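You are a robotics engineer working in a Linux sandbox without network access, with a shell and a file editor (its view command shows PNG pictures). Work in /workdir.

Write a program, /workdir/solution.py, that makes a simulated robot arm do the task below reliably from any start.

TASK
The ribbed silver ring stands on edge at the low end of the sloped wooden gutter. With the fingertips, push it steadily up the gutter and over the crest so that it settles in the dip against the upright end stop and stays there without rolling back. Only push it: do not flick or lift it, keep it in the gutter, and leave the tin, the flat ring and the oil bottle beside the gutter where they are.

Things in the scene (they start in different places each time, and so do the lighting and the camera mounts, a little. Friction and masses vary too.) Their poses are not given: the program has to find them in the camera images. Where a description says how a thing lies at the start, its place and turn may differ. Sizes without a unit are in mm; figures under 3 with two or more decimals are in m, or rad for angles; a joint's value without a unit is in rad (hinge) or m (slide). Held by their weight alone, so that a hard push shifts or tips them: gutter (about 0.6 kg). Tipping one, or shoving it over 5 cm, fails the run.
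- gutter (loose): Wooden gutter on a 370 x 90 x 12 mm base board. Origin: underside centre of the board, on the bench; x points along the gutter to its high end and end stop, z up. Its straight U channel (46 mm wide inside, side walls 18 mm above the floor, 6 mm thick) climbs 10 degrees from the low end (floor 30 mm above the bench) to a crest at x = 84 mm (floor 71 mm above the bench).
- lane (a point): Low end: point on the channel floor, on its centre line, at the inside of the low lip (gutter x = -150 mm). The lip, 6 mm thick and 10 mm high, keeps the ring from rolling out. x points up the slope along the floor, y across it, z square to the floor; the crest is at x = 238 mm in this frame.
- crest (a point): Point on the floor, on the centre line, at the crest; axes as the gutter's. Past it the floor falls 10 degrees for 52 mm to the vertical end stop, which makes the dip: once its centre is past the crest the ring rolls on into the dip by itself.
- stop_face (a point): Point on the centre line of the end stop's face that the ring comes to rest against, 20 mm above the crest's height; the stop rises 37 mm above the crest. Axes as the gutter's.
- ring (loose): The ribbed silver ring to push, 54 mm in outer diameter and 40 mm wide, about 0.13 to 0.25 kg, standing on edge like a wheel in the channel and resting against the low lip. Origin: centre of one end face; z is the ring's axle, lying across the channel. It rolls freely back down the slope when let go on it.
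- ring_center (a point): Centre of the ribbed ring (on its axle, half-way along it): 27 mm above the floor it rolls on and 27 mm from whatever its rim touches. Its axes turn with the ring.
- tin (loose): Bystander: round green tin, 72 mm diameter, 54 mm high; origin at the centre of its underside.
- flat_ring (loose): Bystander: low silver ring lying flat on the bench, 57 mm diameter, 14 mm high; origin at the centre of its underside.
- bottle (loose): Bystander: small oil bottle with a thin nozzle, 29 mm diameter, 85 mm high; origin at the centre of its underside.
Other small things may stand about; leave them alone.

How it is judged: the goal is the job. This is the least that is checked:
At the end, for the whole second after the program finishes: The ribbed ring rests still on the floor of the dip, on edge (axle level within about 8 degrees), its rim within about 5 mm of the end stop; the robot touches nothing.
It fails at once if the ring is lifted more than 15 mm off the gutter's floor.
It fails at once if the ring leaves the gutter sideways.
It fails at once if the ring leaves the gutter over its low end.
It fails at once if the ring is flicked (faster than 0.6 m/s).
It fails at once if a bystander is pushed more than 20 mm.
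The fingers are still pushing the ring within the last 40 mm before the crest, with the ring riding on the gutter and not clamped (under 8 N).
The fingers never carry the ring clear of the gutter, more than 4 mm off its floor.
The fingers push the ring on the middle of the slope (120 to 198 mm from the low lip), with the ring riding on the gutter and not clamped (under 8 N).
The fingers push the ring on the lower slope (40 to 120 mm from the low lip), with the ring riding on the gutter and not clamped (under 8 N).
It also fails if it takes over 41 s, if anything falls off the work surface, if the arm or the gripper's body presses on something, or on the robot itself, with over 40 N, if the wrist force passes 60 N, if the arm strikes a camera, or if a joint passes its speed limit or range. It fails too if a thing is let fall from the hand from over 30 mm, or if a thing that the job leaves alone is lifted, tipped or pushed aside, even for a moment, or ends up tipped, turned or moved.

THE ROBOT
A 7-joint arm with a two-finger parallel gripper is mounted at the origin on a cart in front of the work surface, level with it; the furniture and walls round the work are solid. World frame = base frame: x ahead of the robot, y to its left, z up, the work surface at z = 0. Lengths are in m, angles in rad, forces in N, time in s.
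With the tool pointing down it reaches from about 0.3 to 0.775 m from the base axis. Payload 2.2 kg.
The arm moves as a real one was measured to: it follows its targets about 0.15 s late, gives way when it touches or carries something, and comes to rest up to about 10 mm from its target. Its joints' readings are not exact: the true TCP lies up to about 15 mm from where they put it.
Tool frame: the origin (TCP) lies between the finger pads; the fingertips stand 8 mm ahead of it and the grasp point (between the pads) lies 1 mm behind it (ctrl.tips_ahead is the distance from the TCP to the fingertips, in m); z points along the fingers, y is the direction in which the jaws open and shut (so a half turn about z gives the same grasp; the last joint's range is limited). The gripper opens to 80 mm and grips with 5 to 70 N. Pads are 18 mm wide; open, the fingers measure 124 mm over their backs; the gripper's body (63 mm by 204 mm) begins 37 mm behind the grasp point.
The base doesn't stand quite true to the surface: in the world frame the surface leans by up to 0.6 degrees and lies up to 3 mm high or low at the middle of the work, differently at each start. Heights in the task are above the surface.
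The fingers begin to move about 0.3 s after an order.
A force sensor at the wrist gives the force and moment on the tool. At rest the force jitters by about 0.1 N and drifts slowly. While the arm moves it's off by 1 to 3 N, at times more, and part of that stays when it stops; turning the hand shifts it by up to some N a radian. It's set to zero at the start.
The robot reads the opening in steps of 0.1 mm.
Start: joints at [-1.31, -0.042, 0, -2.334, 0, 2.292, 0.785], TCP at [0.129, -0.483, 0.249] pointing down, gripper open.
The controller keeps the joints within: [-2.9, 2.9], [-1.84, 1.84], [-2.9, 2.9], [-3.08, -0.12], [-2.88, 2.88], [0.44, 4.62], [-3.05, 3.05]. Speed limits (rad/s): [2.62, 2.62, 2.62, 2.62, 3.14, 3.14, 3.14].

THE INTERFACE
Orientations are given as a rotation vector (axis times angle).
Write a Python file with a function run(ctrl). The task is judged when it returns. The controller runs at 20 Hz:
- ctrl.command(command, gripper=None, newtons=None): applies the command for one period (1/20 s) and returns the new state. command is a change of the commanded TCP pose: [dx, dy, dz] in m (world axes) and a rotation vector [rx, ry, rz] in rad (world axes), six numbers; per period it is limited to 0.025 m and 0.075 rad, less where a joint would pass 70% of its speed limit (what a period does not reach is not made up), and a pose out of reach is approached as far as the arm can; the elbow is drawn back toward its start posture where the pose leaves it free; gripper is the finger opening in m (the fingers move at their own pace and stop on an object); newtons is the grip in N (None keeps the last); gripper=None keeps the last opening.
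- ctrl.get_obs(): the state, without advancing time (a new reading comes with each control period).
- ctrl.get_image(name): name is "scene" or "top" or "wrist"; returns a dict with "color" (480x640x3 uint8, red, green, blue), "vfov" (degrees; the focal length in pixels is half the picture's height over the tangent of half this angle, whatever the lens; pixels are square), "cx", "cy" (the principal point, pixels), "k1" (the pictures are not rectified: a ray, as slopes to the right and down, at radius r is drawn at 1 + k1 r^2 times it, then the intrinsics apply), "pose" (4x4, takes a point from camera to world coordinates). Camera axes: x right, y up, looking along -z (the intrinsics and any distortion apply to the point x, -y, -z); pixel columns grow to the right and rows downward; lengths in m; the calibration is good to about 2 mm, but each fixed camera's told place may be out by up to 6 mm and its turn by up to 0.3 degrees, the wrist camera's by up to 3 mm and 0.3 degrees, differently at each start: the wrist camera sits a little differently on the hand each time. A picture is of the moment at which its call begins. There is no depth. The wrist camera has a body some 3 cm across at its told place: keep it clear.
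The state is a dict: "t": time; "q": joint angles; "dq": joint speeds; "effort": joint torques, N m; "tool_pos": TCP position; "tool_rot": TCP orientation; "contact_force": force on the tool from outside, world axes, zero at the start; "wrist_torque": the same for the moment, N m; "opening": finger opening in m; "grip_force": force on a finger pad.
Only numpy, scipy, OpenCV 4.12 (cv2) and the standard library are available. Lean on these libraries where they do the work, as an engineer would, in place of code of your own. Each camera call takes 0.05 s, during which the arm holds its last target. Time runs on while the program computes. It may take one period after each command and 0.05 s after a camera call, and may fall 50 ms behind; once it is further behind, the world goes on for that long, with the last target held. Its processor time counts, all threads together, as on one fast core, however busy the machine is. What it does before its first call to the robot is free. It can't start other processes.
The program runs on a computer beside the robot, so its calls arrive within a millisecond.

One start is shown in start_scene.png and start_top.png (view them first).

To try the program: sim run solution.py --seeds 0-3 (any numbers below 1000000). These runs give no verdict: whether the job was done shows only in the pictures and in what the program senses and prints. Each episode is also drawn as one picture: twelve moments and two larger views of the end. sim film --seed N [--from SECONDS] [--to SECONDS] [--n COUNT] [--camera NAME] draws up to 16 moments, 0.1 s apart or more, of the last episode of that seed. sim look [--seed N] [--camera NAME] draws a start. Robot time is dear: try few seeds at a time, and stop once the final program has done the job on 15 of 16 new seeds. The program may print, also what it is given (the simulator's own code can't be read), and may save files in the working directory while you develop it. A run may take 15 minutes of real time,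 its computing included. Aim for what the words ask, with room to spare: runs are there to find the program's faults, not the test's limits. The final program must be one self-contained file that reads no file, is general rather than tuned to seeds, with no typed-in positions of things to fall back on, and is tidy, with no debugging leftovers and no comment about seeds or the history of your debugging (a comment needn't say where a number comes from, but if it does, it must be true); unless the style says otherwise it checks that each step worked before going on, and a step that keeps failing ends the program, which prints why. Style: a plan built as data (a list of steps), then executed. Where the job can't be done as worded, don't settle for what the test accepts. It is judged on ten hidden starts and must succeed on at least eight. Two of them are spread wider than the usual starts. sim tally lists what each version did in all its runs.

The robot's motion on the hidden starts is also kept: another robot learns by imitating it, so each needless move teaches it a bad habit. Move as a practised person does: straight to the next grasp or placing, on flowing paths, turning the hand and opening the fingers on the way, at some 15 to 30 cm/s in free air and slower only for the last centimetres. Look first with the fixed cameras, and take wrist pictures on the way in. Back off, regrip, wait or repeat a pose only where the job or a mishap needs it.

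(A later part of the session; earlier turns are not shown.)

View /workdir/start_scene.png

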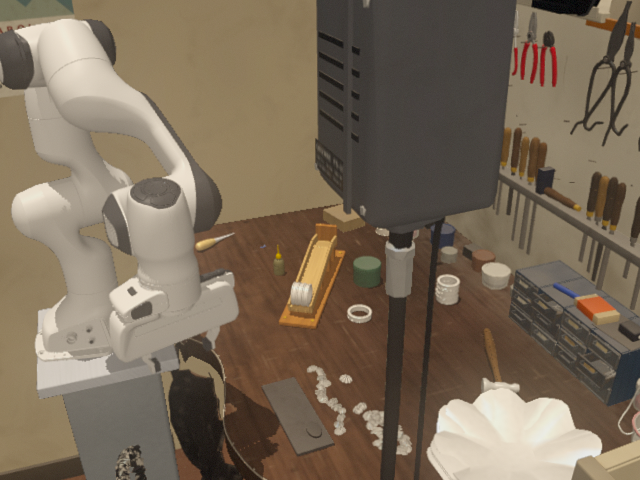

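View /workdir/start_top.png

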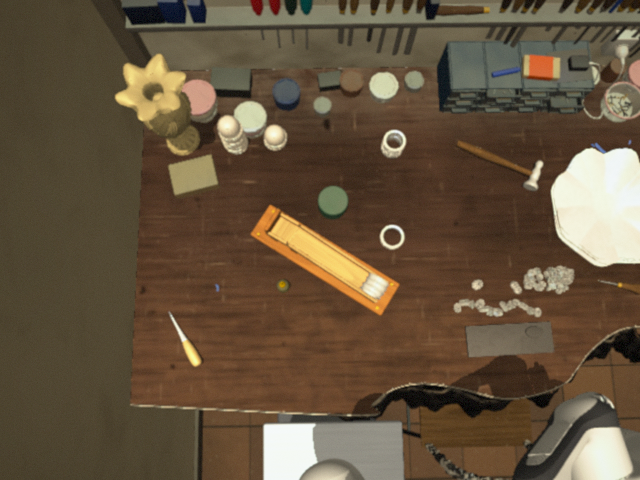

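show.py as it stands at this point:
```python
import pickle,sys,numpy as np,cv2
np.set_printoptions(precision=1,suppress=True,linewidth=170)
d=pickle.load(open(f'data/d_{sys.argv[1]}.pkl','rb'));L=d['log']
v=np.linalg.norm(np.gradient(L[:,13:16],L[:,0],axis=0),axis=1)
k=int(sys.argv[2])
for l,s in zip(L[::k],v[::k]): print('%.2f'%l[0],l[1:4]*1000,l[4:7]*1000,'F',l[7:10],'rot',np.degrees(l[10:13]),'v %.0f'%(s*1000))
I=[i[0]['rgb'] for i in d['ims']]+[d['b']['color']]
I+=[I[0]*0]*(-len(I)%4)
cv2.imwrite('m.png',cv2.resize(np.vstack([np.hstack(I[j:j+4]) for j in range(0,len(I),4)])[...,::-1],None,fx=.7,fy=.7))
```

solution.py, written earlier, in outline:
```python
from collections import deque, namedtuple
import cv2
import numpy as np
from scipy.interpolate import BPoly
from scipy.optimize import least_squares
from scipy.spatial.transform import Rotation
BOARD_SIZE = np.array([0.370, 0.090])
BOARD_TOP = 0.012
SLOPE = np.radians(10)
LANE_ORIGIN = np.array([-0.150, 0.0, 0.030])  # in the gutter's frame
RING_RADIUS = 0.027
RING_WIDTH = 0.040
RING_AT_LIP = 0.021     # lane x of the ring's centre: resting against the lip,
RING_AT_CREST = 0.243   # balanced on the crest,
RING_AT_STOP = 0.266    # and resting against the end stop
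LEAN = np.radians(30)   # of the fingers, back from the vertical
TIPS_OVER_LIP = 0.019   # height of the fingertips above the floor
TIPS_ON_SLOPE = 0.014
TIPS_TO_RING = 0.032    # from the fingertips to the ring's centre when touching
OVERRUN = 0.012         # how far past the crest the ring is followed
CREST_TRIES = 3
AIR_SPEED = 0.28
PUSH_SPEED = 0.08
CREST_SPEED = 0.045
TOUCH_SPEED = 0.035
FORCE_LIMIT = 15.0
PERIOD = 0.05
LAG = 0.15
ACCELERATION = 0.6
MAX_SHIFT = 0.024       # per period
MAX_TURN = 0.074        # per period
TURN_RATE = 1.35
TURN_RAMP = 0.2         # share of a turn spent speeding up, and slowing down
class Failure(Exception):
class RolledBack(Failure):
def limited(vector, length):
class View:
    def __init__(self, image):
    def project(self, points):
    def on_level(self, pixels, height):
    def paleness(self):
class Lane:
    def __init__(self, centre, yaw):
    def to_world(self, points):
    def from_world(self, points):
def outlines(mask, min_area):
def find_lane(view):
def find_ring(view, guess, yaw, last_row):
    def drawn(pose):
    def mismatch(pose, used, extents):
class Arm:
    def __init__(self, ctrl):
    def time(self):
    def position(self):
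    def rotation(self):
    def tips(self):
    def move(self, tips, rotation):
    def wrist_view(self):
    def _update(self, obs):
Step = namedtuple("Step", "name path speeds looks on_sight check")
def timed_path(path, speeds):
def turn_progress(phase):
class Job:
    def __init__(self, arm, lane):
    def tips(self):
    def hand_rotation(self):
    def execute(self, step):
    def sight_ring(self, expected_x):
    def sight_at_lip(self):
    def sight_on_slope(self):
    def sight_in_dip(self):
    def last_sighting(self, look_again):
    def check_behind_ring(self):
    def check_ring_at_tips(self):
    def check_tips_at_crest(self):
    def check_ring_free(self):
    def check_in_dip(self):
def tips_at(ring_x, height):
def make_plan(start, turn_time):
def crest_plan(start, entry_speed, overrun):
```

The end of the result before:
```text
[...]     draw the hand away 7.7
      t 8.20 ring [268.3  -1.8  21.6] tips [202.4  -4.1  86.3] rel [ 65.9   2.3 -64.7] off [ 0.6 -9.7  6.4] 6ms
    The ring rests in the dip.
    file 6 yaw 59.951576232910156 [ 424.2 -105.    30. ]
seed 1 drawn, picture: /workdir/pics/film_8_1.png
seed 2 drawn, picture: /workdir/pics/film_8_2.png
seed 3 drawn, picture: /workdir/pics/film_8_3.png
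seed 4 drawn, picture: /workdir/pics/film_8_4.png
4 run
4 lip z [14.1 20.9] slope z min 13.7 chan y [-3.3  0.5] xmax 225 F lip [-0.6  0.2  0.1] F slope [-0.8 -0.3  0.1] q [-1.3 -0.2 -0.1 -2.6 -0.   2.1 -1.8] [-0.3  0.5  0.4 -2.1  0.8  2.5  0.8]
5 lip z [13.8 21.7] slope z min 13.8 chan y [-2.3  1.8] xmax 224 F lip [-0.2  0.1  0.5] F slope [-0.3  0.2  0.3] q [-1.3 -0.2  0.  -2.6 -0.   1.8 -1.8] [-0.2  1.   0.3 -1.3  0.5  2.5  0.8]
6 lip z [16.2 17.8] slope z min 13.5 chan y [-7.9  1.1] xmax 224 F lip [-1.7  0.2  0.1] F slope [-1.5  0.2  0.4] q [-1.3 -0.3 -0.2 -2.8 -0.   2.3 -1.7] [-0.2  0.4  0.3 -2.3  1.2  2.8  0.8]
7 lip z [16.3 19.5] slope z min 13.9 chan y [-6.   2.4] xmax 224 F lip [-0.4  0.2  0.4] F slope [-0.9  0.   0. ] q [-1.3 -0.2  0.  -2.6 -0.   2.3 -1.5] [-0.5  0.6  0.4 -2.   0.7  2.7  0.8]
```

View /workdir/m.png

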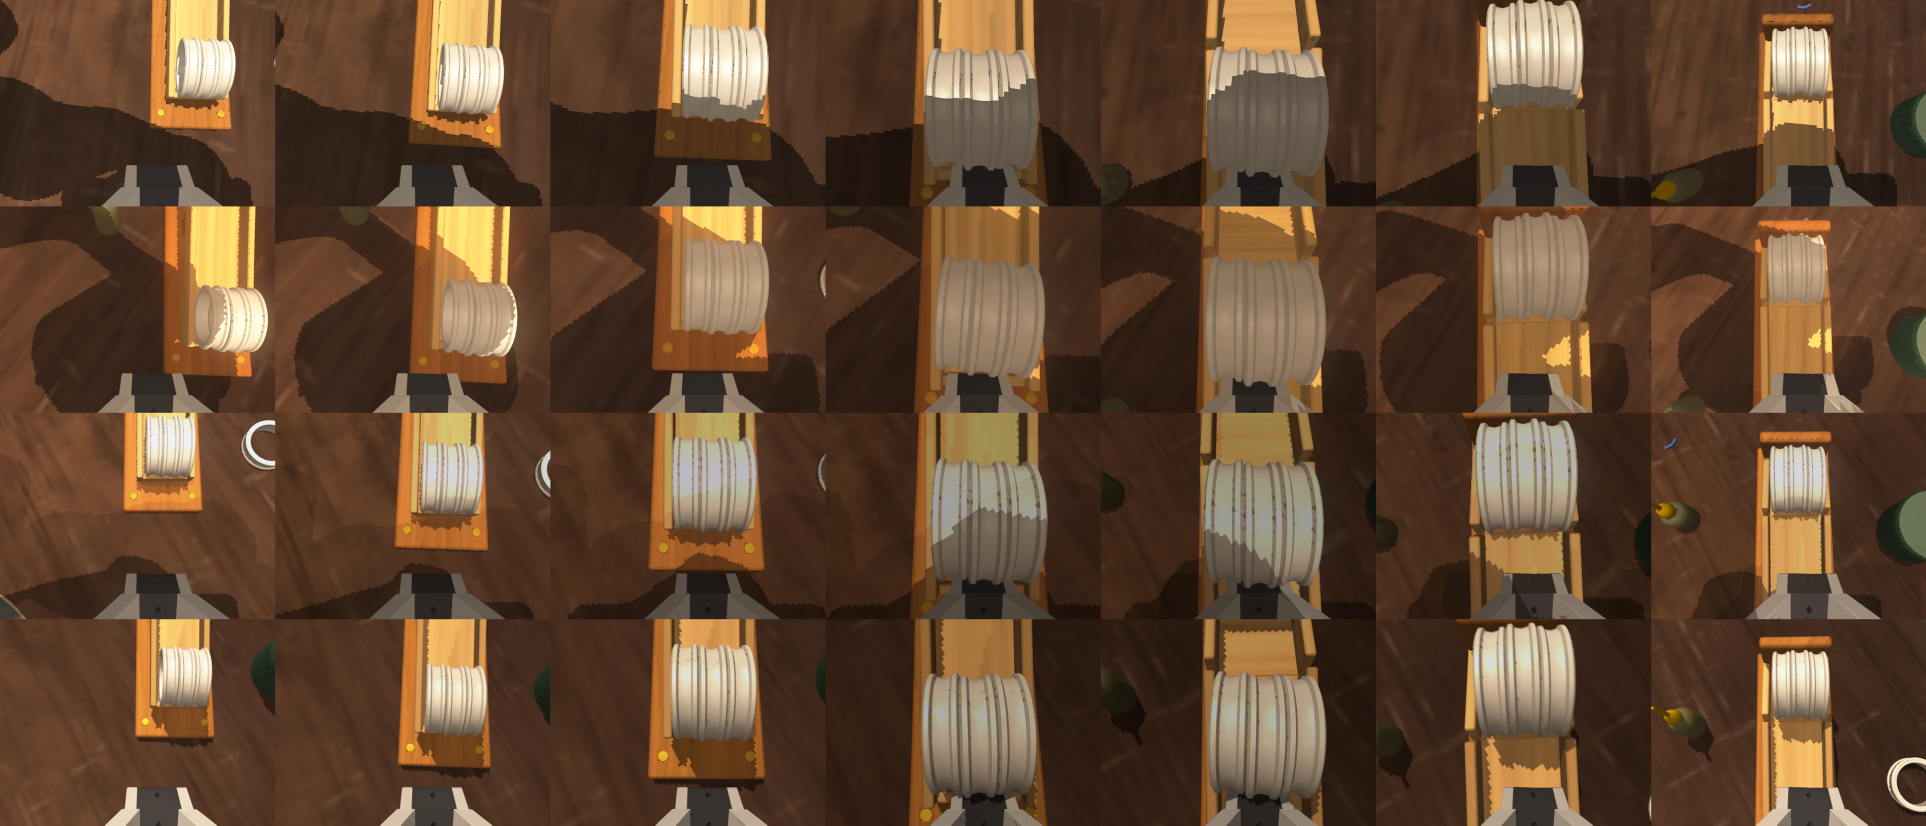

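```bash
cd /workdir; python3 show.py 5 1 | awk '$1>3.2 && $1<5.7'; echo; python3 show.py 4 2 | awk '$1>3.3 && $1<5.3'; echo; python3 show.py 6 1 | awk '$1>6.4'; cat solution.py | sed -n '/^class Job/,$p'
```

View /workdir/pics/film_8_1.png

```text
3.25 [-29.3  75.6 113.2] [-29.8 102.1 125.4] F [ 1.4 -1.1 -1.3] rot [-1.2  0.4 -1.4] v 192
3.30 [-29.2  67.  108.1] [-29.9  93.6 121.1] F [ 1.3 -0.4 -0.7] rot [-1.   0.2 -0.3] v 191
3.35 [-29.1  58.6 102.6] [-29.9  85.1 116.6] F [ 0.5  1.9 -0.4] rot [-0.7  0.   0.6] v 192
3.40 [-29.   50.5  96.9] [-30.   76.8 111.9] F [-0.1 -0.   0.4] rot [-0.6 -0.1  1.5] v 192
3.45 [-29.   38.7  87.5] [-30.1  68.5 106.9] F [1.2 0.1 1.2] rot [-0.6 -0.3  2.1] v 195
3.55 [-15.   24.4  72.3] [-11.4  46.7  88.4] F [ 1.2 -0.  -1. ] rot [-0.7 -0.5  2.9] v 193
3.60 [-18.6  19.7  67.5] [-11.3  39.4  82.4] F [ 1.   0.  -1.9] rot [-0.7 -0.6  3.1] v 181
3.65 [-21.2  13.5  59.7] [-12.3  32.8  76.9] F [ 1.2 -0.3 -1.9] rot [-0.6 -0.5  3.1] v 169
3.75 [-23.3   9.3  51.9] [-17.6  21.6  66.1] F [ 0.  -2.3  0.1] rot [-0.6 -0.4  2.7] v 146
3.80 [-24.7   7.   47.7] [-20.3  17.5  61.2] F [ 0.2 -0.9  0.2] rot [-0.5 -0.5  2.4] v 132
3.85 [-25.6   5.1  43.6] [-22.9  14.2  56.5] F [ 0.8 -0.8 -1. ] rot [-0.5 -0.6  2.1] v 122
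3.90 [-26.2   3.5  39.7] [-25.4  11.5  51.8] F [ 1.1  0.8 -0.6] rot [-0.5 -0.7  1.8] v 114
3.95 [-26.5   2.4  36. ] [-27.3   9.2  47.3] F [ 0.5  1.5 -2.2] rot [-0.4 -0.8  1.5] v 105
4.00 [-26.2   1.1  30.9] [-28.7   7.1  42.9] F [ 0.7  0.4 -0.9] rot [-0.3 -0.8  1.2] v 95
4.10 [-26.    0.9  26.8] [-29.6   4.4  35.3] F [ 0.9  0.4 -0.6] rot [-0.1 -1.   0.9] v 77
4.15 [-25.3   0.5  24.2] [-29.    3.   32.1] F [ 0.2 -0.   0.2] rot [ 0.1 -1.1  0.8] v 66
4.20 [-24.2   0.3  22. ] [-27.8   1.9  29.5] F [ 0.3  0.4 -0.1] rot [ 0.2 -1.2  0.7] v 58
4.25 [-22.7   0.2  20.3] [-26.4   1.1  27.3] F [ 0.2  0.6 -0.5] rot [ 0.4 -1.3  0.7] v 50
4.30 [-21.    0.1  19.3] [-24.9   0.5  25.6] F [ 0.7 -0.3 -0.3] rot [ 0.6 -1.4  0.7] v 41
4.35 [-19.2   0.1  19. ] [-23.7  -0.1  24.4] F [ 0.7 -0.   0.4] rot [ 0.8 -1.4  0.7] v 33
4.40 [-17.5   0.1  18.9] [-22.6  -0.5  23.5] F [1.2 0.2 0.6] rot [ 0.9 -1.4  0.7] v 30
4.45 [-15.8   0.   19. ] [-21.5  -0.9  22.6] F [0.9 0.5 0.5] rot [ 1.  -1.4  0.7] v 30
4.50 [-14.1   0.   19. ] [-20.6  -1.3  21.4] F [ 1.1 -0.1  0.8] rot [ 1.1 -1.4  0.7] v 33
4.55 [-12.3   0.   19. ] [-19.9  -1.7  19.8] F [ 0.4 -0.5  0.8] rot [ 1.1 -1.3  0.6] v 38
4.60 [-10.6   0.   19. ] [-19.2  -2.1  18. ] F [ 0.2 -0.2  0.7] rot [ 1.1 -1.2  0.6] v 42
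4.65 [-8.8  0.  19. ] [-18.3  -2.3  16.1] F [-0.2 -0.1  0.3] rot [ 1.  -1.1  0.6] v 40
4.70 [-7.1  0.  19. ] [-17.1  -2.4  14.5] F [-0.3  0.2 -0.7] rot [ 1.  -0.9  0.6] v 35
4.75 [-5.3  0.  19. ] [-15.6  -2.4  13.7] F [ 0.6 -0.2 -0.2] rot [ 1.  -0.8  0.6] v 34
4.80 [-3.6  0.  19. ] [-13.8  -2.3  13.8] F [ 0.7  0.1 -0. ] rot [ 1.  -0.6  0.6] v 39
4.85 [-1.8  0.  19. ] [-11.8  -2.1  14.6] F [ 0.6 -0.4 -0. ] rot [ 1.  -0.4  0.6] v 47
4.90 [-0.1  0.  19. ] [-9.7 -1.8 16. ] F [0.5 0.2 0.1] rot [ 1.1 -0.2  0.6] v 52
4.95 [ 1.6  0.  19. ] [-7.7 -1.4 17.7] F [-0.1  0.9  0.1] rot [1.  0.  0.6] v 54
5.00 [ 3.4  0.  19. ] [-5.6 -0.8 19.4] F [0.  0.8 1.1] rot [1.1 0.2 0.7] v 54
5.05 [ 5.1  0.  19. ] [-3.4 -0.1 20.7] F [0.4 0.8 0.7] rot [1.1 0.4 0.7] v 52
5.10 [ 6.9  0.  19. ] [-1.1  0.5 21.6] F [ 0.4 -0.1  0.6] rot [1.  0.5 0.6] v 50
5.15 [ 9.5  0.  19. ] [ 1.3  1.1 21.7] F [-0.1 -0.2  1.2] rot [1.  0.6 0.6] v 49
5.25 [13.3 -0.  19.1] [ 6.1  1.6 20.9] F [ 0.6 -0.3 -0.6] rot [0.8 0.6 0.4] v 47
5.30 [17.2 -0.  18.8] [ 8.3  1.8 20.1] F [-0.2  0.3  0.8] rot [0.7 0.6 0.4] v 47
5.35 [21.2 -0.  18.2] [10.5  1.7 19.2] F [-0.8  0.7  0.7] rot [0.6 0.5 0.3] v 55
5.40 [25.1 -0.  17.5] [13.4  1.5 18.2] F [-0.6  0.9 -0.2] rot [0.5 0.4 0.3] v 67
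5.45 [29.  -0.  16.8] [16.8  1.2 17.2] F [-0.5  0.1 -0. ] rot [0.5 0.3 0.2] v 76
5.50 [33. -0. 16.] [20.7  0.7 16.3] F [-0.5  0.8  0.3] rot [0.4 0.1 0.2] v 83
5.55 [36.9 -0.  15.2] [24.9  0.2 15.5] F [-0.6 -0.3  0.8] rot [0.3 0.  0.2] v 86
5.60 [40.9 -0.  14.6] [29.2 -0.4 14.9] F [ 0.6 -0.2 -0.5] rot [ 0.3 -0.   0.2] v 87
5.65 [46.8 -0.  14.1] [33.5 -0.8 14.5] F [-0.3 -0.5 -0.5] rot [ 0.3 -0.1  0.2] v 86

3.45 [-31.1   4.8  48.9] [-35.6  16.4  66.4] F [ 0.4  1.5 -0.7] rot [ 0.9 -0.6  3.2] v 153
3.55 [-29.6   2.4  40.1] [-33.9  10.2  53.3] F [ 1.3  0.8 -0.4] rot [ 1.  -0.3  2.6] v 135
3.65 [-27.8   0.8  30.9] [-32.2   5.4  42.5] F [-0.7 -0.4 -0.2] rot [ 0.9 -0.2  2. ] v 103
3.80 [-26.1   0.9  24.5] [-31.    2.8  32.5] F [ 0.4 -0.2 -0.8] rot [ 0.7 -0.2  1.3] v 57
3.90 [-23.1   0.4  20.5] [-29.6   0.9  28.2] F [-0.3  0.2  0. ] rot [ 0.5 -0.2  0.9] v 49
4.00 [-19.3   0.2  19.1] [-26.9  -1.3  24.5] F [-1.   0.1  0.4] rot [ 0.3 -0.3  0.6] v 53
4.10 [-15.8   0.1  19.1] [-23.   -2.8  21.1] F [-0.4  0.2 -0.1] rot [ 0.3 -0.4  0.4] v 52
4.20 [-12.2   0.1  19. ] [-18.7  -3.1  18.6] F [-0.3 -0.8 -0.4] rot [ 0.2 -0.4  0.3] v 45
4.30 [-8.7  0.  19. ] [-15.1  -3.2  16.6] F [-0.3 -0.  -0. ] rot [ 0.2 -0.4  0.2] v 38
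4.40 [-5.2  0.  19. ] [-12.   -3.2  14.8] F [-0.4  0.2 -0. ] rot [ 0.2 -0.4  0.1] v 31
4.50 [-1.7  0.  19. ] [-9.6 -3.3 14.1] F [-1.2  0.5 -0.3] rot [ 0.1 -0.4  0.1] v 25
4.60 [ 1.8  0.  19. ] [-6.5 -3.  15.2] F [-1.3  0.3  0.1] rot [ 0.1 -0.3  0. ] v 42
4.70 [ 5.3  0.  19. ] [-2.2 -2.5 17.3] F [-1.  -0.1  0.6] rot [ 0.  -0.3 -0. ] v 53
4.85 [10.6 -0.1 19.4] [ 5.2 -1.1 20.4] F [-0.4  0.5 -0.7] rot [-0.  -0.2 -0. ] v 47
4.95 [17.6 -0.  18.8] [ 9.  -0.2 21. ] F [-1.3  0.5  0.2] rot [-0.1 -0.1 -0. ] v 38
5.05 [25.5 -0.  17.5] [13.6 -0.1 20.5] F [-2.5 -0.5  0.3] rot [-0.1 -0.1 -0.1] v 61
5.15 [33.3 -0.  15.9] [21.  -0.4 18.6] F [-1.8 -0.5  0.6] rot [-0.1 -0.2 -0.1] v 89
5.25 [41.2 -0.  14.6] [30.2 -0.6 15.9] F [-2.6 -0.6  0.7] rot [-0.  -0.2 -0. ] v 96

6.45 [189.8  -0.   14. ] [178.    0.   14.5] F [-1.2 -0.7 -0.4] rot [-0.1 -0.4 -0.6] v 78
6.55 [193.8  -0.   13.7] [185.6   0.   14. ] F [ 0.4 -1.3  0.4] rot [-0.1 -0.4 -0.6] v 67
6.60 [196.1  -0.   13.8] [188.7  -0.   13.9] F [-0.1 -0.3  0.3] rot [-0.1 -0.4 -0.6] v 57
6.65 [198.3  -0.   14.3] [191.2  -0.1  13.7] F [-0.6 -0.7  0.5] rot [-0.1 -0.3 -0.5] v 48
6.70 [200.6  -0.   14.7] [193.5  -0.1  13.6] F [-0.7 -0.9 -0. ] rot [-0.  -0.2 -0.5] v 43
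6.75 [202.8  -0.   15.2] [195.6  -0.3  13.5] F [-0.7 -0.1  0.3] rot [-0.  -0.2 -0.4] v 41
6.80 [205.   -0.   15.6] [197.5  -0.5  13.7] F [-0.3  0.1 -0.4] rot [ 0.  -0.1 -0.4] v 40
6.85 [207.2  -0.   16. ] [199.5  -0.6  13.9] F [-0.5 -0.4 -0.1] rot [ 0.  -0.1 -0.4] v 42
6.90 [209.4  -0.   16.4] [201.7  -0.7  14.4] F [-0.1 -1.   0.1] rot [ 0.1 -0.1 -0.3] v 45
6.95 [211.6  -0.   16.9] [203.9  -0.8  14.9] F [ 0.2 -1.   0.7] rot [ 0.1 -0.1 -0.3] v 47
7.00 [213.8  -0.   17.3] [206.3  -0.8  15.4] F [-0.6 -1.3  0.2] rot [ 0.1 -0.  -0.2] v 50
7.05 [216.   -0.   17.7] [208.8  -0.7  15.9] F [-0.4 -0.7  0.5] rot [ 0.1 -0.  -0.2] v 52
7.10 [218.3  -0.   18.1] [211.4  -0.5  16.4] F [-0.7 -0.5 -0. ] rot [ 0.1 -0.  -0.2] v 54
7.15 [220.5  -0.   18.5] [214.1  -0.3  17. ] F [-0.2 -1.2 -0.3] rot [ 0.1 -0.  -0.1] v 56
7.20 [222.4  -0.   18.9] [216.9   0.   17.5] F [ 0.1 -0.5 -0.2] rot [ 0.1 -0.1 -0.1] v 55
7.25 [223.  -0.  19.] [219.5   0.2  18. ] F [ 0.4 -0.5 -0.3] rot [ 0.1 -0.1 -0. ] v 49
7.30 [222.4  -0.   19.4] [221.7   0.4  18.4] F [ 1.2 -1.5  0.4] rot [ 0.1 -0.  -0. ] v 39
7.35 [220.4  -0.   20.5] [223.3   0.5  18.7] F [ 1.  -0.9  0.1] rot [ 0.1 -0.  -0. ] v 21
7.40 [217.3  -0.   22.4] [223.8   0.4  18.9] F [ 1.2 -0.6  0.1] rot [ 0.1  0.  -0. ] v 5
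7.45 [213.9  -0.   24.5] [223.5   0.   18.9] F [ 0.5 -0.3 -0.2] rot [-0.   0.1 -0.1] v 15
7.50 [210.4  -0.   26.5] [222.7  -0.7  19.1] F [ 0.6 -0.1  0.1] rot [-0.1  0.1 -0.2] v 29
7.55 [207.   -0.   28.6] [221.1  -1.7  19.2] F [ 1.3 -0.5  0.4] rot [-0.1  0.2 -0.3] v 50
7.60 [203.6  -0.   30.7] [218.4  -3.2  19.3] F [ 1.7 -0.4  0.8] rot [-0.2  0.3 -0.6] v 72
7.65 [198.4  -0.   33.7] [214.7  -4.8  19.4] F [2.2 0.1 0. ] rot [-0.2  0.4 -0.9] v 89
7.75 [196.9  -0.   46.5] [205.   -7.9  21.2] F [ 0.  -1.3 -0.5] rot [-0.4  0.7 -1.5] v 102
7.80 [196.4  -0.   54. ] [200.6  -9.2  23.4] F [-0.2 -1.7 -2. ] rot [-0.6  0.9 -1.7] v 101
7.85 [196.4  -0.   61.5] [197.6 -10.3  27.6] F [-0.3 -1.1 -1.4] rot [-0.9  1.  -1.5] v 123
7.90 [196.6  -0.   69. ] [196.6 -11.1  34.8] F [ 1.4 -1.2 -1.7] rot [-1.2  0.9 -1.1] v 168
7.95 [197.1  -0.   75.4] [197.2 -11.5  44.4] F [ 1.5  0.6 -1.6] rot [-1.5  0.6 -0.7] v 209
8.00 [197.5  -0.   80.2] [198.9 -11.1  55.5] F [ 1.7  0.5 -0.5] rot [-1.6  0.3 -0.3] v 230
8.05 [197.8  -0.   83.6] [200.8  -9.7  67. ] F [ 0.5 -2.   1.3] rot [-1.7  0.  -0. ] v 227
8.10 [198.   -0.   85.5] [202.2  -7.3  77.6] F [-0.6 -1.5  0.1] rot [-1.6 -0.2  0.2] v 201
8.15 [198.  -0.  86.] [202.4  -4.1  86.3] F [-0.6 -1.8  2.5] rot [-1.5 -0.3  0.3] v 184
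class Job:
    """Carries out steps, and keeps track of where the lane and the ring are."""

    def __init__(self, arm, lane):
        self.arm, self.lane = arm, lane
        self.offset = np.zeros(3)        # of the lane as the wrist camera finds it
        self.eased_offset = np.zeros(3)
        self.sightings = []              # (ring, fingertips) in the present step
        self.clock = 0.0                 # time into the present step

        # The hand turns until its camera is ahead of the fingers, over the ring,
        # by way of the middle of the last joint's range.
        hand_x = arm.rotation.apply([1, 0, 0])
        self.start_yaw = np.arctan2(hand_x[1], hand_x[0])
        middle = np.pi / 4
        self.turn = (lane.yaw - middle + np.pi) % (2 * np.pi) - np.pi + middle - self.start_yaw
        self.turn_start = arm.time
        self.turn_time = np.hypot(self.turn, LEAN) / (TURN_RATE * (1 - TURN_RAMP))

    @property
    def tips(self):
        return self.lane.from_world(self.arm.tips) - self.offset

    def hand_rotation(self):
        share = turn_progress((self.arm.time + PERIOD - self.turn_start) / self.turn_time)
        return Rotation.from_euler("ZYX", [self.start_yaw + share * self.turn, -share * LEAN, np.pi])

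    def execute(self, step):
        times, points, to_go = timed_path(step.path, step.speeds)
        looks = deque(np.interp(step.looks, to_go[::-1], times[::-1]))
        heading = points[-1] - points[-2]
        exit_velocity = step.speeds[2] * heading / np.linalg.norm(heading)
        self.sightings = []
        while self.clock < times[-1]:
            self.clock += PERIOD
            look = bool(looks) and self.clock >= looks[0]
            # A picture holds the target for a second period: aim between the two.
            aim = self.clock + (PERIOD / 2 if look else 0)
            point = np.array([np.interp(aim, times, axis) for axis in points.T])
            point += exit_velocity * max(aim - times[-1], 0)
            self.eased_offset += 0.25 * (self.offset - self.eased_offset)
            self.arm.move(self.lane.to_world(point + self.eased_offset), self.hand_rotation())
            if np.linalg.norm(self.arm.force) > FORCE_LIMIT:
                raise Failure("the hand is pressing on something")
            if look:
                looks.popleft()
                step.on_sight(self)
                self.clock += PERIOD
        self.clock = self.clock - times[-1] if step.speeds[2] > 0 else 0.0
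        step.check(self)

    def sight_ring(self, expected_x):
        """The ring's centre in the lane frame, from a wrist picture, or None."""
        tips = self.tips
        view, finger_row = self.arm.wrist_view()
        guess = self.lane.to_world(self.offset + [expected_x, 0, RING_RADIUS])
        centre = find_ring(view, guess, self.lane.yaw, finger_row)
        if centre is None:
            return None
        ring = self.lane.from_world(centre) - self.offset
        self.sightings.append((ring, tips))
        return ring

    def sight_at_lip(self):
        """The resting ring tells where the lane begins."""
        ring = self.sight_ring(RING_AT_LIP)
        if ring is not None:
            self.offset += ring - [RING_AT_LIP, 0, RING_RADIUS]

    def sight_on_slope(self):
        """The rolling ring tells the floor's height and the channel's line."""
        ring = self.sight_ring(self.tips[0] + TIPS_TO_RING)
        if ring is not None:
            self.offset += limited((ring - [0, 0, RING_RADIUS]) * [0, 0.3, 0.6], 0.003)

    def sight_in_dip(self):
        self.sight_ring(RING_AT_STOP)

    def last_sighting(self, look_again):
        for _ in range(3):
            if not self.sightings:
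                look_again()
        if not self.sightings:
            raise Failure("the wrist camera does not see the ring where it should be")
        return self.sightings[-1]

    def check_behind_ring(self):
        self.last_sighting(self.sight_at_lip)
        if abs(self.tips[1]) > 0.012 or abs(self.tips[2] - TIPS_OVER_LIP) > 0.012:
            raise Failure("the fingertips are not in line with the ring")

    def check_ring_at_tips(self):
        ring, tips = self.last_sighting(self.sight_on_slope)
        if abs(ring[0] - tips[0] - TIPS_TO_RING) > 0.015:
            raise Failure("the ring is not at the fingertips")

    def check_tips_at_crest(self):
        if self.tips[0] + TIPS_TO_RING < RING_AT_CREST:
            raise Failure("the hand fell short of the crest")

    def check_ring_free(self):
        ring, tips = self.last_sighting(self.sight_in_dip)
        if ring[0] - tips[0] < TIPS_TO_RING + 0.010:
            raise RolledBack("the ring keeps rolling back from the crest")

    def check_in_dip(self):
        ring, _ = self.last_sighting(self.sight_in_dip)
        if ring[0] < (RING_AT_CREST + RING_AT_STOP) / 2:
            raise Failure("the ring did not stay in the dip")


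# ---------------------------------------------------------------- planning

def tips_at(ring_x, height):
    """Where the fingertips are when they touch a ring centred at ring_x."""
    return np.array([ring_x - TIPS_TO_RING, 0, height])


def make_plan(start, turn_time):
    """All the steps, for fingertips at start and a hand that needs turn_time to turn."""
    behind = tips_at(RING_AT_LIP - 0.008, TIPS_OVER_LIP)
    past_lip = np.array([0.010, 0, TIPS_OVER_LIP])
    lowered = np.array([0.050, 0, TIPS_ON_SLOPE])
    near_crest = tips_at(RING_AT_CREST - 0.015, TIPS_ON_SLOPE)
    ahead = np.array([0.015, 0, 0])

    way_in = [start, behind + [0.010, 0, 0.170], behind - ahead + [0, 0, 0.040], behind - ahead, behind]
    # The reach lasts long enough for the hand's turn to end before the descent does.
    for reach_speed in np.linspace(AIR_SPEED, 0.12, 17):
        if timed_path(way_in, (0, reach_speed, TOUCH_SPEED))[0][-1] > turn_time + 1.0:
            break

    return [
        Step("reach in behind the ring", way_in,
             (0, reach_speed, TOUCH_SPEED), (0.100, 0.055, 0.020),
             Job.sight_at_lip, Job.check_behind_ring),
        Step("ease the ring off the lip", [behind, past_lip],
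             (TOUCH_SPEED, TOUCH_SPEED, TOUCH_SPEED), (0.003,),
             Job.sight_on_slope, Job.check_ring_at_tips),
        Step("settle into the push", [past_lip, past_lip + ahead, lowered - ahead, lowered],
             (TOUCH_SPEED, PUSH_SPEED, PUSH_SPEED), (0.008,),
             Job.sight_on_slope, Job.check_ring_at_tips),
        Step("push the ring up the slope", [lowered, near_crest],
             (PUSH_SPEED, PUSH_SPEED, CREST_SPEED), (0.085, 0.010),
             Job.sight_on_slope, Job.check_ring_at_tips),
        *crest_plan(near_crest, CREST_SPEED, OVERRUN),
    ]


def crest_plan(start, entry_speed, overrun):
    """The last steps: the fingertips rise out of the channel as the ring tips over."""
    over = tips_at(RING_AT_CREST + overrun, TIPS_OVER_LIP)
    off = over + [-0.020, 0, 0.012]
    return [
        Step("ease the ring over the crest", [start, over],
             (entry_speed, CREST_SPEED, 0), (),
             None, Job.check_tips_at_crest),
        Step("let the ring go", [over, off],
             (0, PUSH_SPEED, PUSH_SPEED), (0.0,),
             Job.sight_in_dip, Job.check_ring_free),
        Step("draw the hand away", [off, off + [-0.010, 0, 0.006], off + [-0.005, 0, 0.055]],
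             (PUSH_SPEED, 0.15, 0), (0.0,),
             Job.sight_in_dip, Job.check_in_dip),
    ]


def locate_gutter(ctrl):
    for _ in range(3):
        lane = find_lane(View(ctrl.get_image("top")))
        if lane is not None:
            return lane
    raise Failure("the top camera shows no gutter with a ring at its low end")


def run(ctrl):
    doing = "find the gutter"
    try:
        lane = locate_gutter(ctrl)
        job = Job(Arm(ctrl), lane)
        plan = make_plan(job.tips, job.turn_time)
        tries = 1
        while plan:
            step = plan.pop(0)
            doing = step.name
            try:
                job.execute(step)
            except RolledBack:
                if tries == CREST_TRIES:
                    raise
                tries += 1
                plan = crest_plan(np.array([job.tips[0], 0, TIPS_OVER_LIP]), 0, tries * OVERRUN)
    except Failure as reason:
        print(f"Stopped, could not {doing}: {reason}.")
    else:
        print("The ring rests in the dip.")
```

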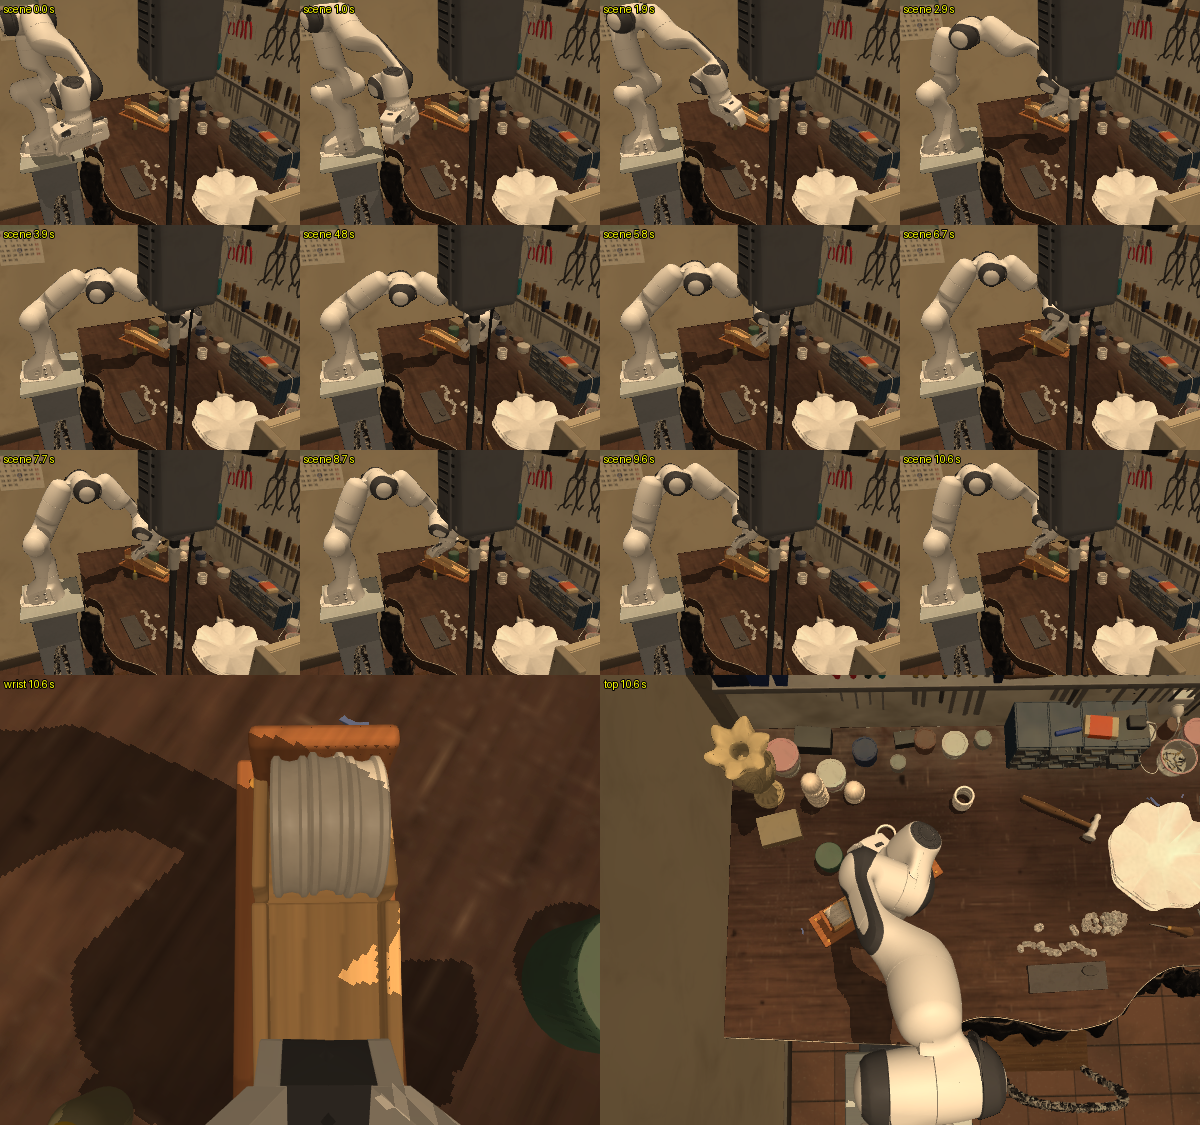

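```bash
cd /workdir; cat > t3.py <<'E'
import pickle,numpy as np
from scipy.spatial.transform import Rotation as Rot
np.set_printoptions(precision=2,suppress=True,linewidth=150)
DH=[(0,.333,0),(0,0,-90),(0,.316,90),(.0825,0,90),(-.0825,.384,-90),(0,0,90),(.088,.2104,90)]
def jac(q):
    R=Rot.identity();p=np.zeros(3);Z=[];P=[]
    for (a,d,al),t in zip(DH,q):
        p=p+R.apply([a,0,0]);R=R*Rot.from_euler('XZ',[np.radians(al),t]);z=R.apply([0,0,1]);p=p+d*z;Z.append(z);P.append(p)
    return np.c_[np.cross(Z,p-np.array(P)),Z].T,p
for k in(1,2):
    L=pickle.load(open(f'data/p1_{k}.pkl','rb'))['log']
    T=np.array([o['t'] for p,r,o in L]);idx=np.round((T-T[0])/.05).astype(int);src=np.searchsorted(idx,np.arange(idx[-1]+1),side='right')-1
    A=[];b=[];S=np.zeros(7);SS=[];V=[]
    for n,i in enumerate(src):
        j=src[max(n-1,0)];J,p=jac(L[i][2]['q'])
        tw=np.r_[L[i][0]-L[j][0],(Rot.from_rotvec(L[i][1])*Rot.from_rotvec(L[j][1]).inv()).as_rotvec()]
        dq=np.linalg.pinv(J)@tw;S=np.clip(S+dq/.008,-1,1);SS.append(S);V.append(dq/.05)
    print('fk',(p-L[-1][2]['tool_pos'])*1000)
    for i,n in enumerate(idx):
        if n<(6 if k==1 else 72): continue
        o=L[i][2];J,_=jac(o['q'])
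        e=np.r_[np.mean([L[j][0] for j in src[n-5:n]],0)-o['tool_pos'],(Rot.from_rotvec(L[src[n-3]][1])*Rot.from_rotvec(o['tool_rot']).inv()).as_rotvec()]
        W=np.r_[1,1,1,.2,.2,.2]
        A.append(W[:,None]*np.c_[J*np.mean(SS[n-5:n],0),J*np.mean(V[n-5:n],0),np.eye(6)[:,3:]*(k==2)]);b.append(W*e)
    A=np.vstack(A);b=np.concatenate(b);x=np.linalg.lstsq(A,b,rcond=None)[0]
    print('band mrad',x[:7]*1000,'lag',x[7:14],'rms',b.reshape(-1,6).std(0)*1000,(b-A@x).reshape(-1,6).std(0)*1000)
E
python3 t3.py
mkdir -p tops; time (for s in $(seq 18 97); do f=$(sim look --seed $s --camera top | awk '{print $2}'); cp $f tops/$s.png; done)
cat > t4.py <<'E'
from solution import *
import pickle,time
np.set_printoptions(precision=0,suppress=True)
d=pickle.load(open('data/p0_0.pkl','rb'))['top']; sift=cv2.SIFT_create(); k0,d0=sift.detectAndCompute(d['color'],None)
for s in range(18,98):
    I=cv2.imread(f'tops/{s}.png')[...,::-1].copy(); k,de=sift.detectAndCompute(I,None)
    m=[a for a,b in cv2.BFMatcher().knnMatch(de,d0,2) if a.distance<.75*b.distance]
    H,_=cv2.findHomography(np.float32([k[a.queryIdx].pt for a in m]),np.float32([k0[a.trainIdx].pt for a in m]),cv2.RANSAC,2)
    v=View(dict(d,color=cv2.warpPerspective(I,H,(640,480)))); t=time.time(); l=find_lane(v); t=time.time()-t
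    if l is None: print(s,'NONE');continue
    tip=l.to_world([-.03,0,.02]); w=tip[:2]-.109*np.array([np.cos(l.yaw),np.sin(l.yaw)])
    hsv=cv2.cvtColor(v.rgb,cv2.COLOR_RGB2HSV); y,x=np.nonzero((hsv[...,1]>200)&(hsv[...,0]>18)&(hsv[...,0]<32)&(hsv[...,2]>100))
    p=l.from_world(v.on_level(np.c_[x,y],.058)); p=p[(abs(p[:,1])>.07)&(abs(p[:,1])<.17)&(abs(p[:,0]-.15)<.2)]
    print(s,'yaw %.0f'%np.degrees(l.yaw),tip[:2]*1000,'rw %.0f'%(1000*np.linalg.norm(w)),'bottle',np.median(p,0)[:2]*1000,'%.0fms'%(t*1000))
E
python3 t4.py
```

```text
fk [-0.26 -0.35  0.67]
band mrad [ 0.19 14.86  3.37 14.21  8.67 14.3   9.64] lag [-0.02  0.02  0.01  0.02  0.05  0.04  0.07] rms [5.17 2.3  3.35 2.98 3.08 4.52] [1.97 1.99 2.15 1.59 1.4  1.14]
fk [ 0.15 -0.36  0.7 ]
band mrad [ 1.9   1.56  0.57 -0.38  2.54  9.59 13.82] lag [-0.05  0.05  0.03  0.05  0.03  0.06  0.08] rms [3.47 1.12 2.92 0.99 3.02 3.4 ] [2.87 1.3  2.32 0.65 1.7  1.28]
18 yaw 60 [422. -75.] rw 405 bottle [218. 120.] 11ms
19 yaw 58 [440.  34.] rw 387 bottle [178. 114.] 9ms
20 yaw 90 [ 451. -129.] rw 510 bottle [225. 104.] 9ms
21 yaw 60 [ 528. -118.] rw 520 bottle [151. 108.] 10ms
22 yaw 100 [ 578. -202.] rw 673 bottle [178. 104.] 9ms
23 yaw 61 [ 547. -168.] rw 559 bottle [188. 120.] 9ms
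24 yaw 90 [ 507. -298.] rw 651 bottle [130. 111.] 8ms
25 yaw 81 [ 515. -290.] rw 637 bottle [201. 125.] 9ms
26 yaw 104 [ 536. -236.] rw 659 bottle [193. 125.] 11ms
27 yaw 77 [ 482. -145.] rw 523 bottle [220. 108.] 10ms
28 yaw 56 [ 494. -136.] rw 489 bottle [146. 118.] 8ms
29 yaw 73 [ 494. -130.] rw 518 bottle [230. 113.] 9ms
30 yaw 96 [651. -82.] rw 689 bottle [201. 124.] 9ms
31 yaw 88 [ 585. -361.] rw 747 bottle [160. 111.] 8ms
32 yaw 77 [479. -70.] rw 487 bottle [175. 105.] 9ms
33 yaw 73 [440. -38.] rw 431 bottle [227. 102.] 8ms
34 yaw 100 [ 583. -123.] rw 645 bottle [240. 104.] 9ms
35 yaw 121 [595. -67.] rw 671 bottle [127. 117.] 8ms
36 yaw 83 [ 482. -209.] rw 566 bottle [149. 113.] 9ms
37 yaw 104 [ 564. -237.] rw 683 bottle [160. 122.] 9ms
38 yaw 99 [ 587. -183.] rw 671 bottle [175. 113.] 9ms
39 yaw 76 [484. -86.] rw 496 bottle [196. 129.] 8ms
40 yaw 58 [ 477. -121.] rw 472 bottle [151. 123.] 8ms
41 yaw 113 [566.   7.] rw 616 bottle [241. 102.] 9ms
42 yaw 104 [ 601. -287.] rw 740 bottle [196. 102.] 9ms
43 yaw 114 [ 593. -314.] rw 759 bottle [163. 129.] 9ms
44 yaw 123 [ 689. -250.] rw 823 bottle [226. 128.] 7ms
45 yaw 112 [511. -99.] rw 587 bottle [227. 126.] 8ms
46 yaw 98 [ 522. -235.] rw 638 bottle [131. 102.] 8ms
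47 yaw 62 [458.  16.] rw 414 bottle [163. 123.] 9ms
48 yaw 104 [ 576. -167.] rw 661 bottle [209. 122.] 10ms
49 yaw 99 [472. -59.] rw 516 bottle [125. 103.] 7ms
50 yaw 124 [658. -93.] rw 742 bottle [199. 129.] 10ms
51 yaw 70 [ 478. -190.] rw 529 bottle [150. 113.] 11ms
52 yaw 55 [ 518. -103.] rw 494 bottle [184. 114.] 10ms
53 yaw 120 [660.   8.] rw 720 bottle [238. 124.] 11ms
54 yaw 95 [ 580. -242.] rw 686 bottle [228. 129.] 10ms
55 yaw 70 [ 530. -141.] rw 550 bottle [199. 117.] 9ms
56 yaw 106 [ 544. -256.] rw 678 bottle [168. 107.] 8ms
57 yaw 78 [ 544. -164.] rw 588 bottle [133. 107.] 10ms
58 yaw 69 [445. -92.] rw 450 bottle [243. 127.] 9ms
59 yaw 81 [ 557. -106.] rw 580 bottle [154. 104.] 9ms
60 yaw 125 [ 653. -134.] rw 749 bottle [191. 107.] 9ms
61 yaw 104 [ 633. -176.] rw 717 bottle [133. 126.] 8ms
62 yaw 74 [ 536. -114.] rw 552 bottle [204. 114.] 11ms
63 yaw 90 [ 557. -100.] rw 595 bottle [188. 103.] 9ms
64 yaw 77 [ 530. -265.] rw 626 bottle [188. 125.] 8ms
65 yaw 70 [ 469. -165.] rw 508 bottle [204. 115.] 8ms
66 yaw 99 [501. -78.] rw 550 bottle [141. 107.] 8ms
67 yaw 75 [ 509. -296.] rw 627 bottle [167. 114.] 10ms
68 yaw 99 [506. -69.] rw 552 bottle [177. 118.] 8ms
69 yaw 106 [659. -61.] rw 709 bottle [229. 123.] 9ms
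70 yaw 123 [563. -48.] rw 637 bottle [213. 105.] 8ms
71 yaw 99 [542. -48.] rw 581 bottle [193. 126.] 8ms
72 yaw 62 [ 480. -159.] rw 499 bottle [221. 116.] 8ms
73 yaw 124 [626. -81.] rw 708 bottle [222. 111.] 8ms
74 yaw 102 [ 597. -148.] rw 669 bottle [143. 126.] 9ms
75 yaw 103 [ 536. -267.] rw 673 bottle [229. 125.] 9ms
76 yaw 105 [609. -48.] rw 656 bottle [127. 109.] 10ms
77 yaw 78 [ 436. -226.] rw 530 bottle [215. 105.] 9ms
78 yaw 114 [611. -17.] rw 665 bottle [242. 105.] 10ms
79 yaw 57 [ 492. -144.] rw 492 bottle [237. 127.] 13ms
80 yaw 96 [ 502. -206.] rw 603 bottle [193. 116.] 9ms
81 yaw 98 [ 501. -177.] rw 589 bottle [222. 105.] 9ms
82 yaw 124 [ 708. -133.] rw 800 bottle [220. 106.] 9ms
83 yaw 76 [ 450. -227.] rw 539 bottle [201. 127.] 9ms
84 yaw 117 [588.   8.] rw 643 bottle [166. 116.] 9ms
85 yaw 88 [549. -85.] rw 579 bottle [162. 104.] 9ms
86 yaw 81 [ 437. -148.] rw 491 bottle [235. 124.] 9ms
87 yaw 88 [504. -82.] rw 536 bottle [194. 109.] 10ms
88 yaw 103 [ 673. -188.] rw 757 bottle [239. 120.] 9ms
89 yaw 56 [ 422. -117.] rw 416 bottle [218. 110.] 11ms
90 yaw 84 [446.  -9.] rw 449 bottle [229. 102.] 8ms
91 yaw 75 [ 500. -105.] rw 517 bottle [225. 102.] 9ms
92 yaw 78 [ 408. -257.] rw 530 bottle [165. 101.] 10ms
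93 yaw 85 [ 516. -239.] rw 614 bottle [155. 106.] 10ms
94 yaw 58 [437. -59.] rw 407 bottle [187. 104.] 8ms
95 yaw 81 [488. -67.] rw 503 bottle [194. 109.] 8ms
96 yaw 90 [ 589. -209.] rw 669 bottle [181. 109.] 8ms
97 yaw 124 [597. -62.] rw 676 bottle [126. 107.] 8ms

real	3m52.874s
user	0m2.989s
sys	0m1.053s
```

```bash
cd /workdir; sed -n '1,/return np.c_/p' t3.py > t5.py; cat >> t5.py <<'E'
import cv2
img=np.full((7*170,1700,3),255,np.uint8)
for k in (1,2):
    L=pickle.load(open(f'data/p1_{k}.pkl','rb'))['log']
    Rc=Rot.from_rotvec(L[0][1]);E=[];D=[];prev=Rc
    for p,r,o in L:
        R=Rot.from_rotvec(r);d=(R*prev.inv()).as_rotvec();prev=R;d*=min(1,.075/max(np.linalg.norm(d),1e-9));Rc=Rot.from_rotvec(d)*Rc
        J,_=jac(o['q']);E.append(np.linalg.pinv(J)@np.r_[p-o['tool_pos'],(Rc*Rot.from_rotvec(o['tool_rot']).inv()).as_rotvec()]);D.append(o['dq'])
    E=np.array(E)[60:];D=np.array(D)[60:];Ac=np.gradient(D,.05,axis=0)
    for j in range(7):
        m=abs(D[:,j])>.015;A=np.c_[np.sign(D[m,j]),D[m,j],Ac[m,j],np.ones(m.sum())];x=np.linalg.lstsq(A,E[m,j],rcond=None)[0]
        print(k,j+1,'band,lag,mass,bias',x*1000,'res',((A@x-E[m,j]).std()*1000).round(1))
        X=np.arange(len(E))*4.6+(k-1)*850
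        for y,c in((E[:,j]*0,(180,180,180)),(E[:,j],(0,0,255)),(D[:,j]*.15,(255,0,0))): cv2.polylines(img,[np.c_[X,85+170*j-y*1500].astype(np.int32)],0,c)
cv2.imwrite('m.png',img)
E
python3 t5.py
```

View /workdir/m.png

```text
1 1 band,lag,mass,bias [10.91 70.35  9.51  8.92] res 4.0
1 2 band,lag,mass,bias [ 27.19 114.88  18.26  -6.66] res 3.1
1 3 band,lag,mass,bias [  4.58 127.84   3.52  -4.62] res 6.0
1 4 band,lag,mass,bias [  5.87 223.24  20.12  -0.56] res 9.8
1 5 band,lag,mass,bias [ 23.19 145.27   7.52  10.21] res 5.3
1 6 band,lag,mass,bias [ 27.95 112.28  12.02  -3.1 ] res 5.1
1 7 band,lag,mass,bias [ 28.82 121.42  11.05  -4.13] res 4.9
2 1 band,lag,mass,bias [ 5.55 55.    4.71 -2.39] res 2.5
2 2 band,lag,mass,bias [ 22.9  121.62  16.61  -6.73] res 10.9
2 3 band,lag,mass,bias [ 3.15 73.67  2.67  4.04] res 1.5
2 4 band,lag,mass,bias [  9.52 259.68  14.64  -7.84] res 14.4
2 5 band,lag,mass,bias [ 11.34 203.33  -5.66  -3.08] res 3.6
2 6 band,lag,mass,bias [ 29.1  151.86  10.67   4.32] res 13.6
2 7 band,lag,mass,bias [  9.74 163.8    9.58   4.88] res 3.0
```

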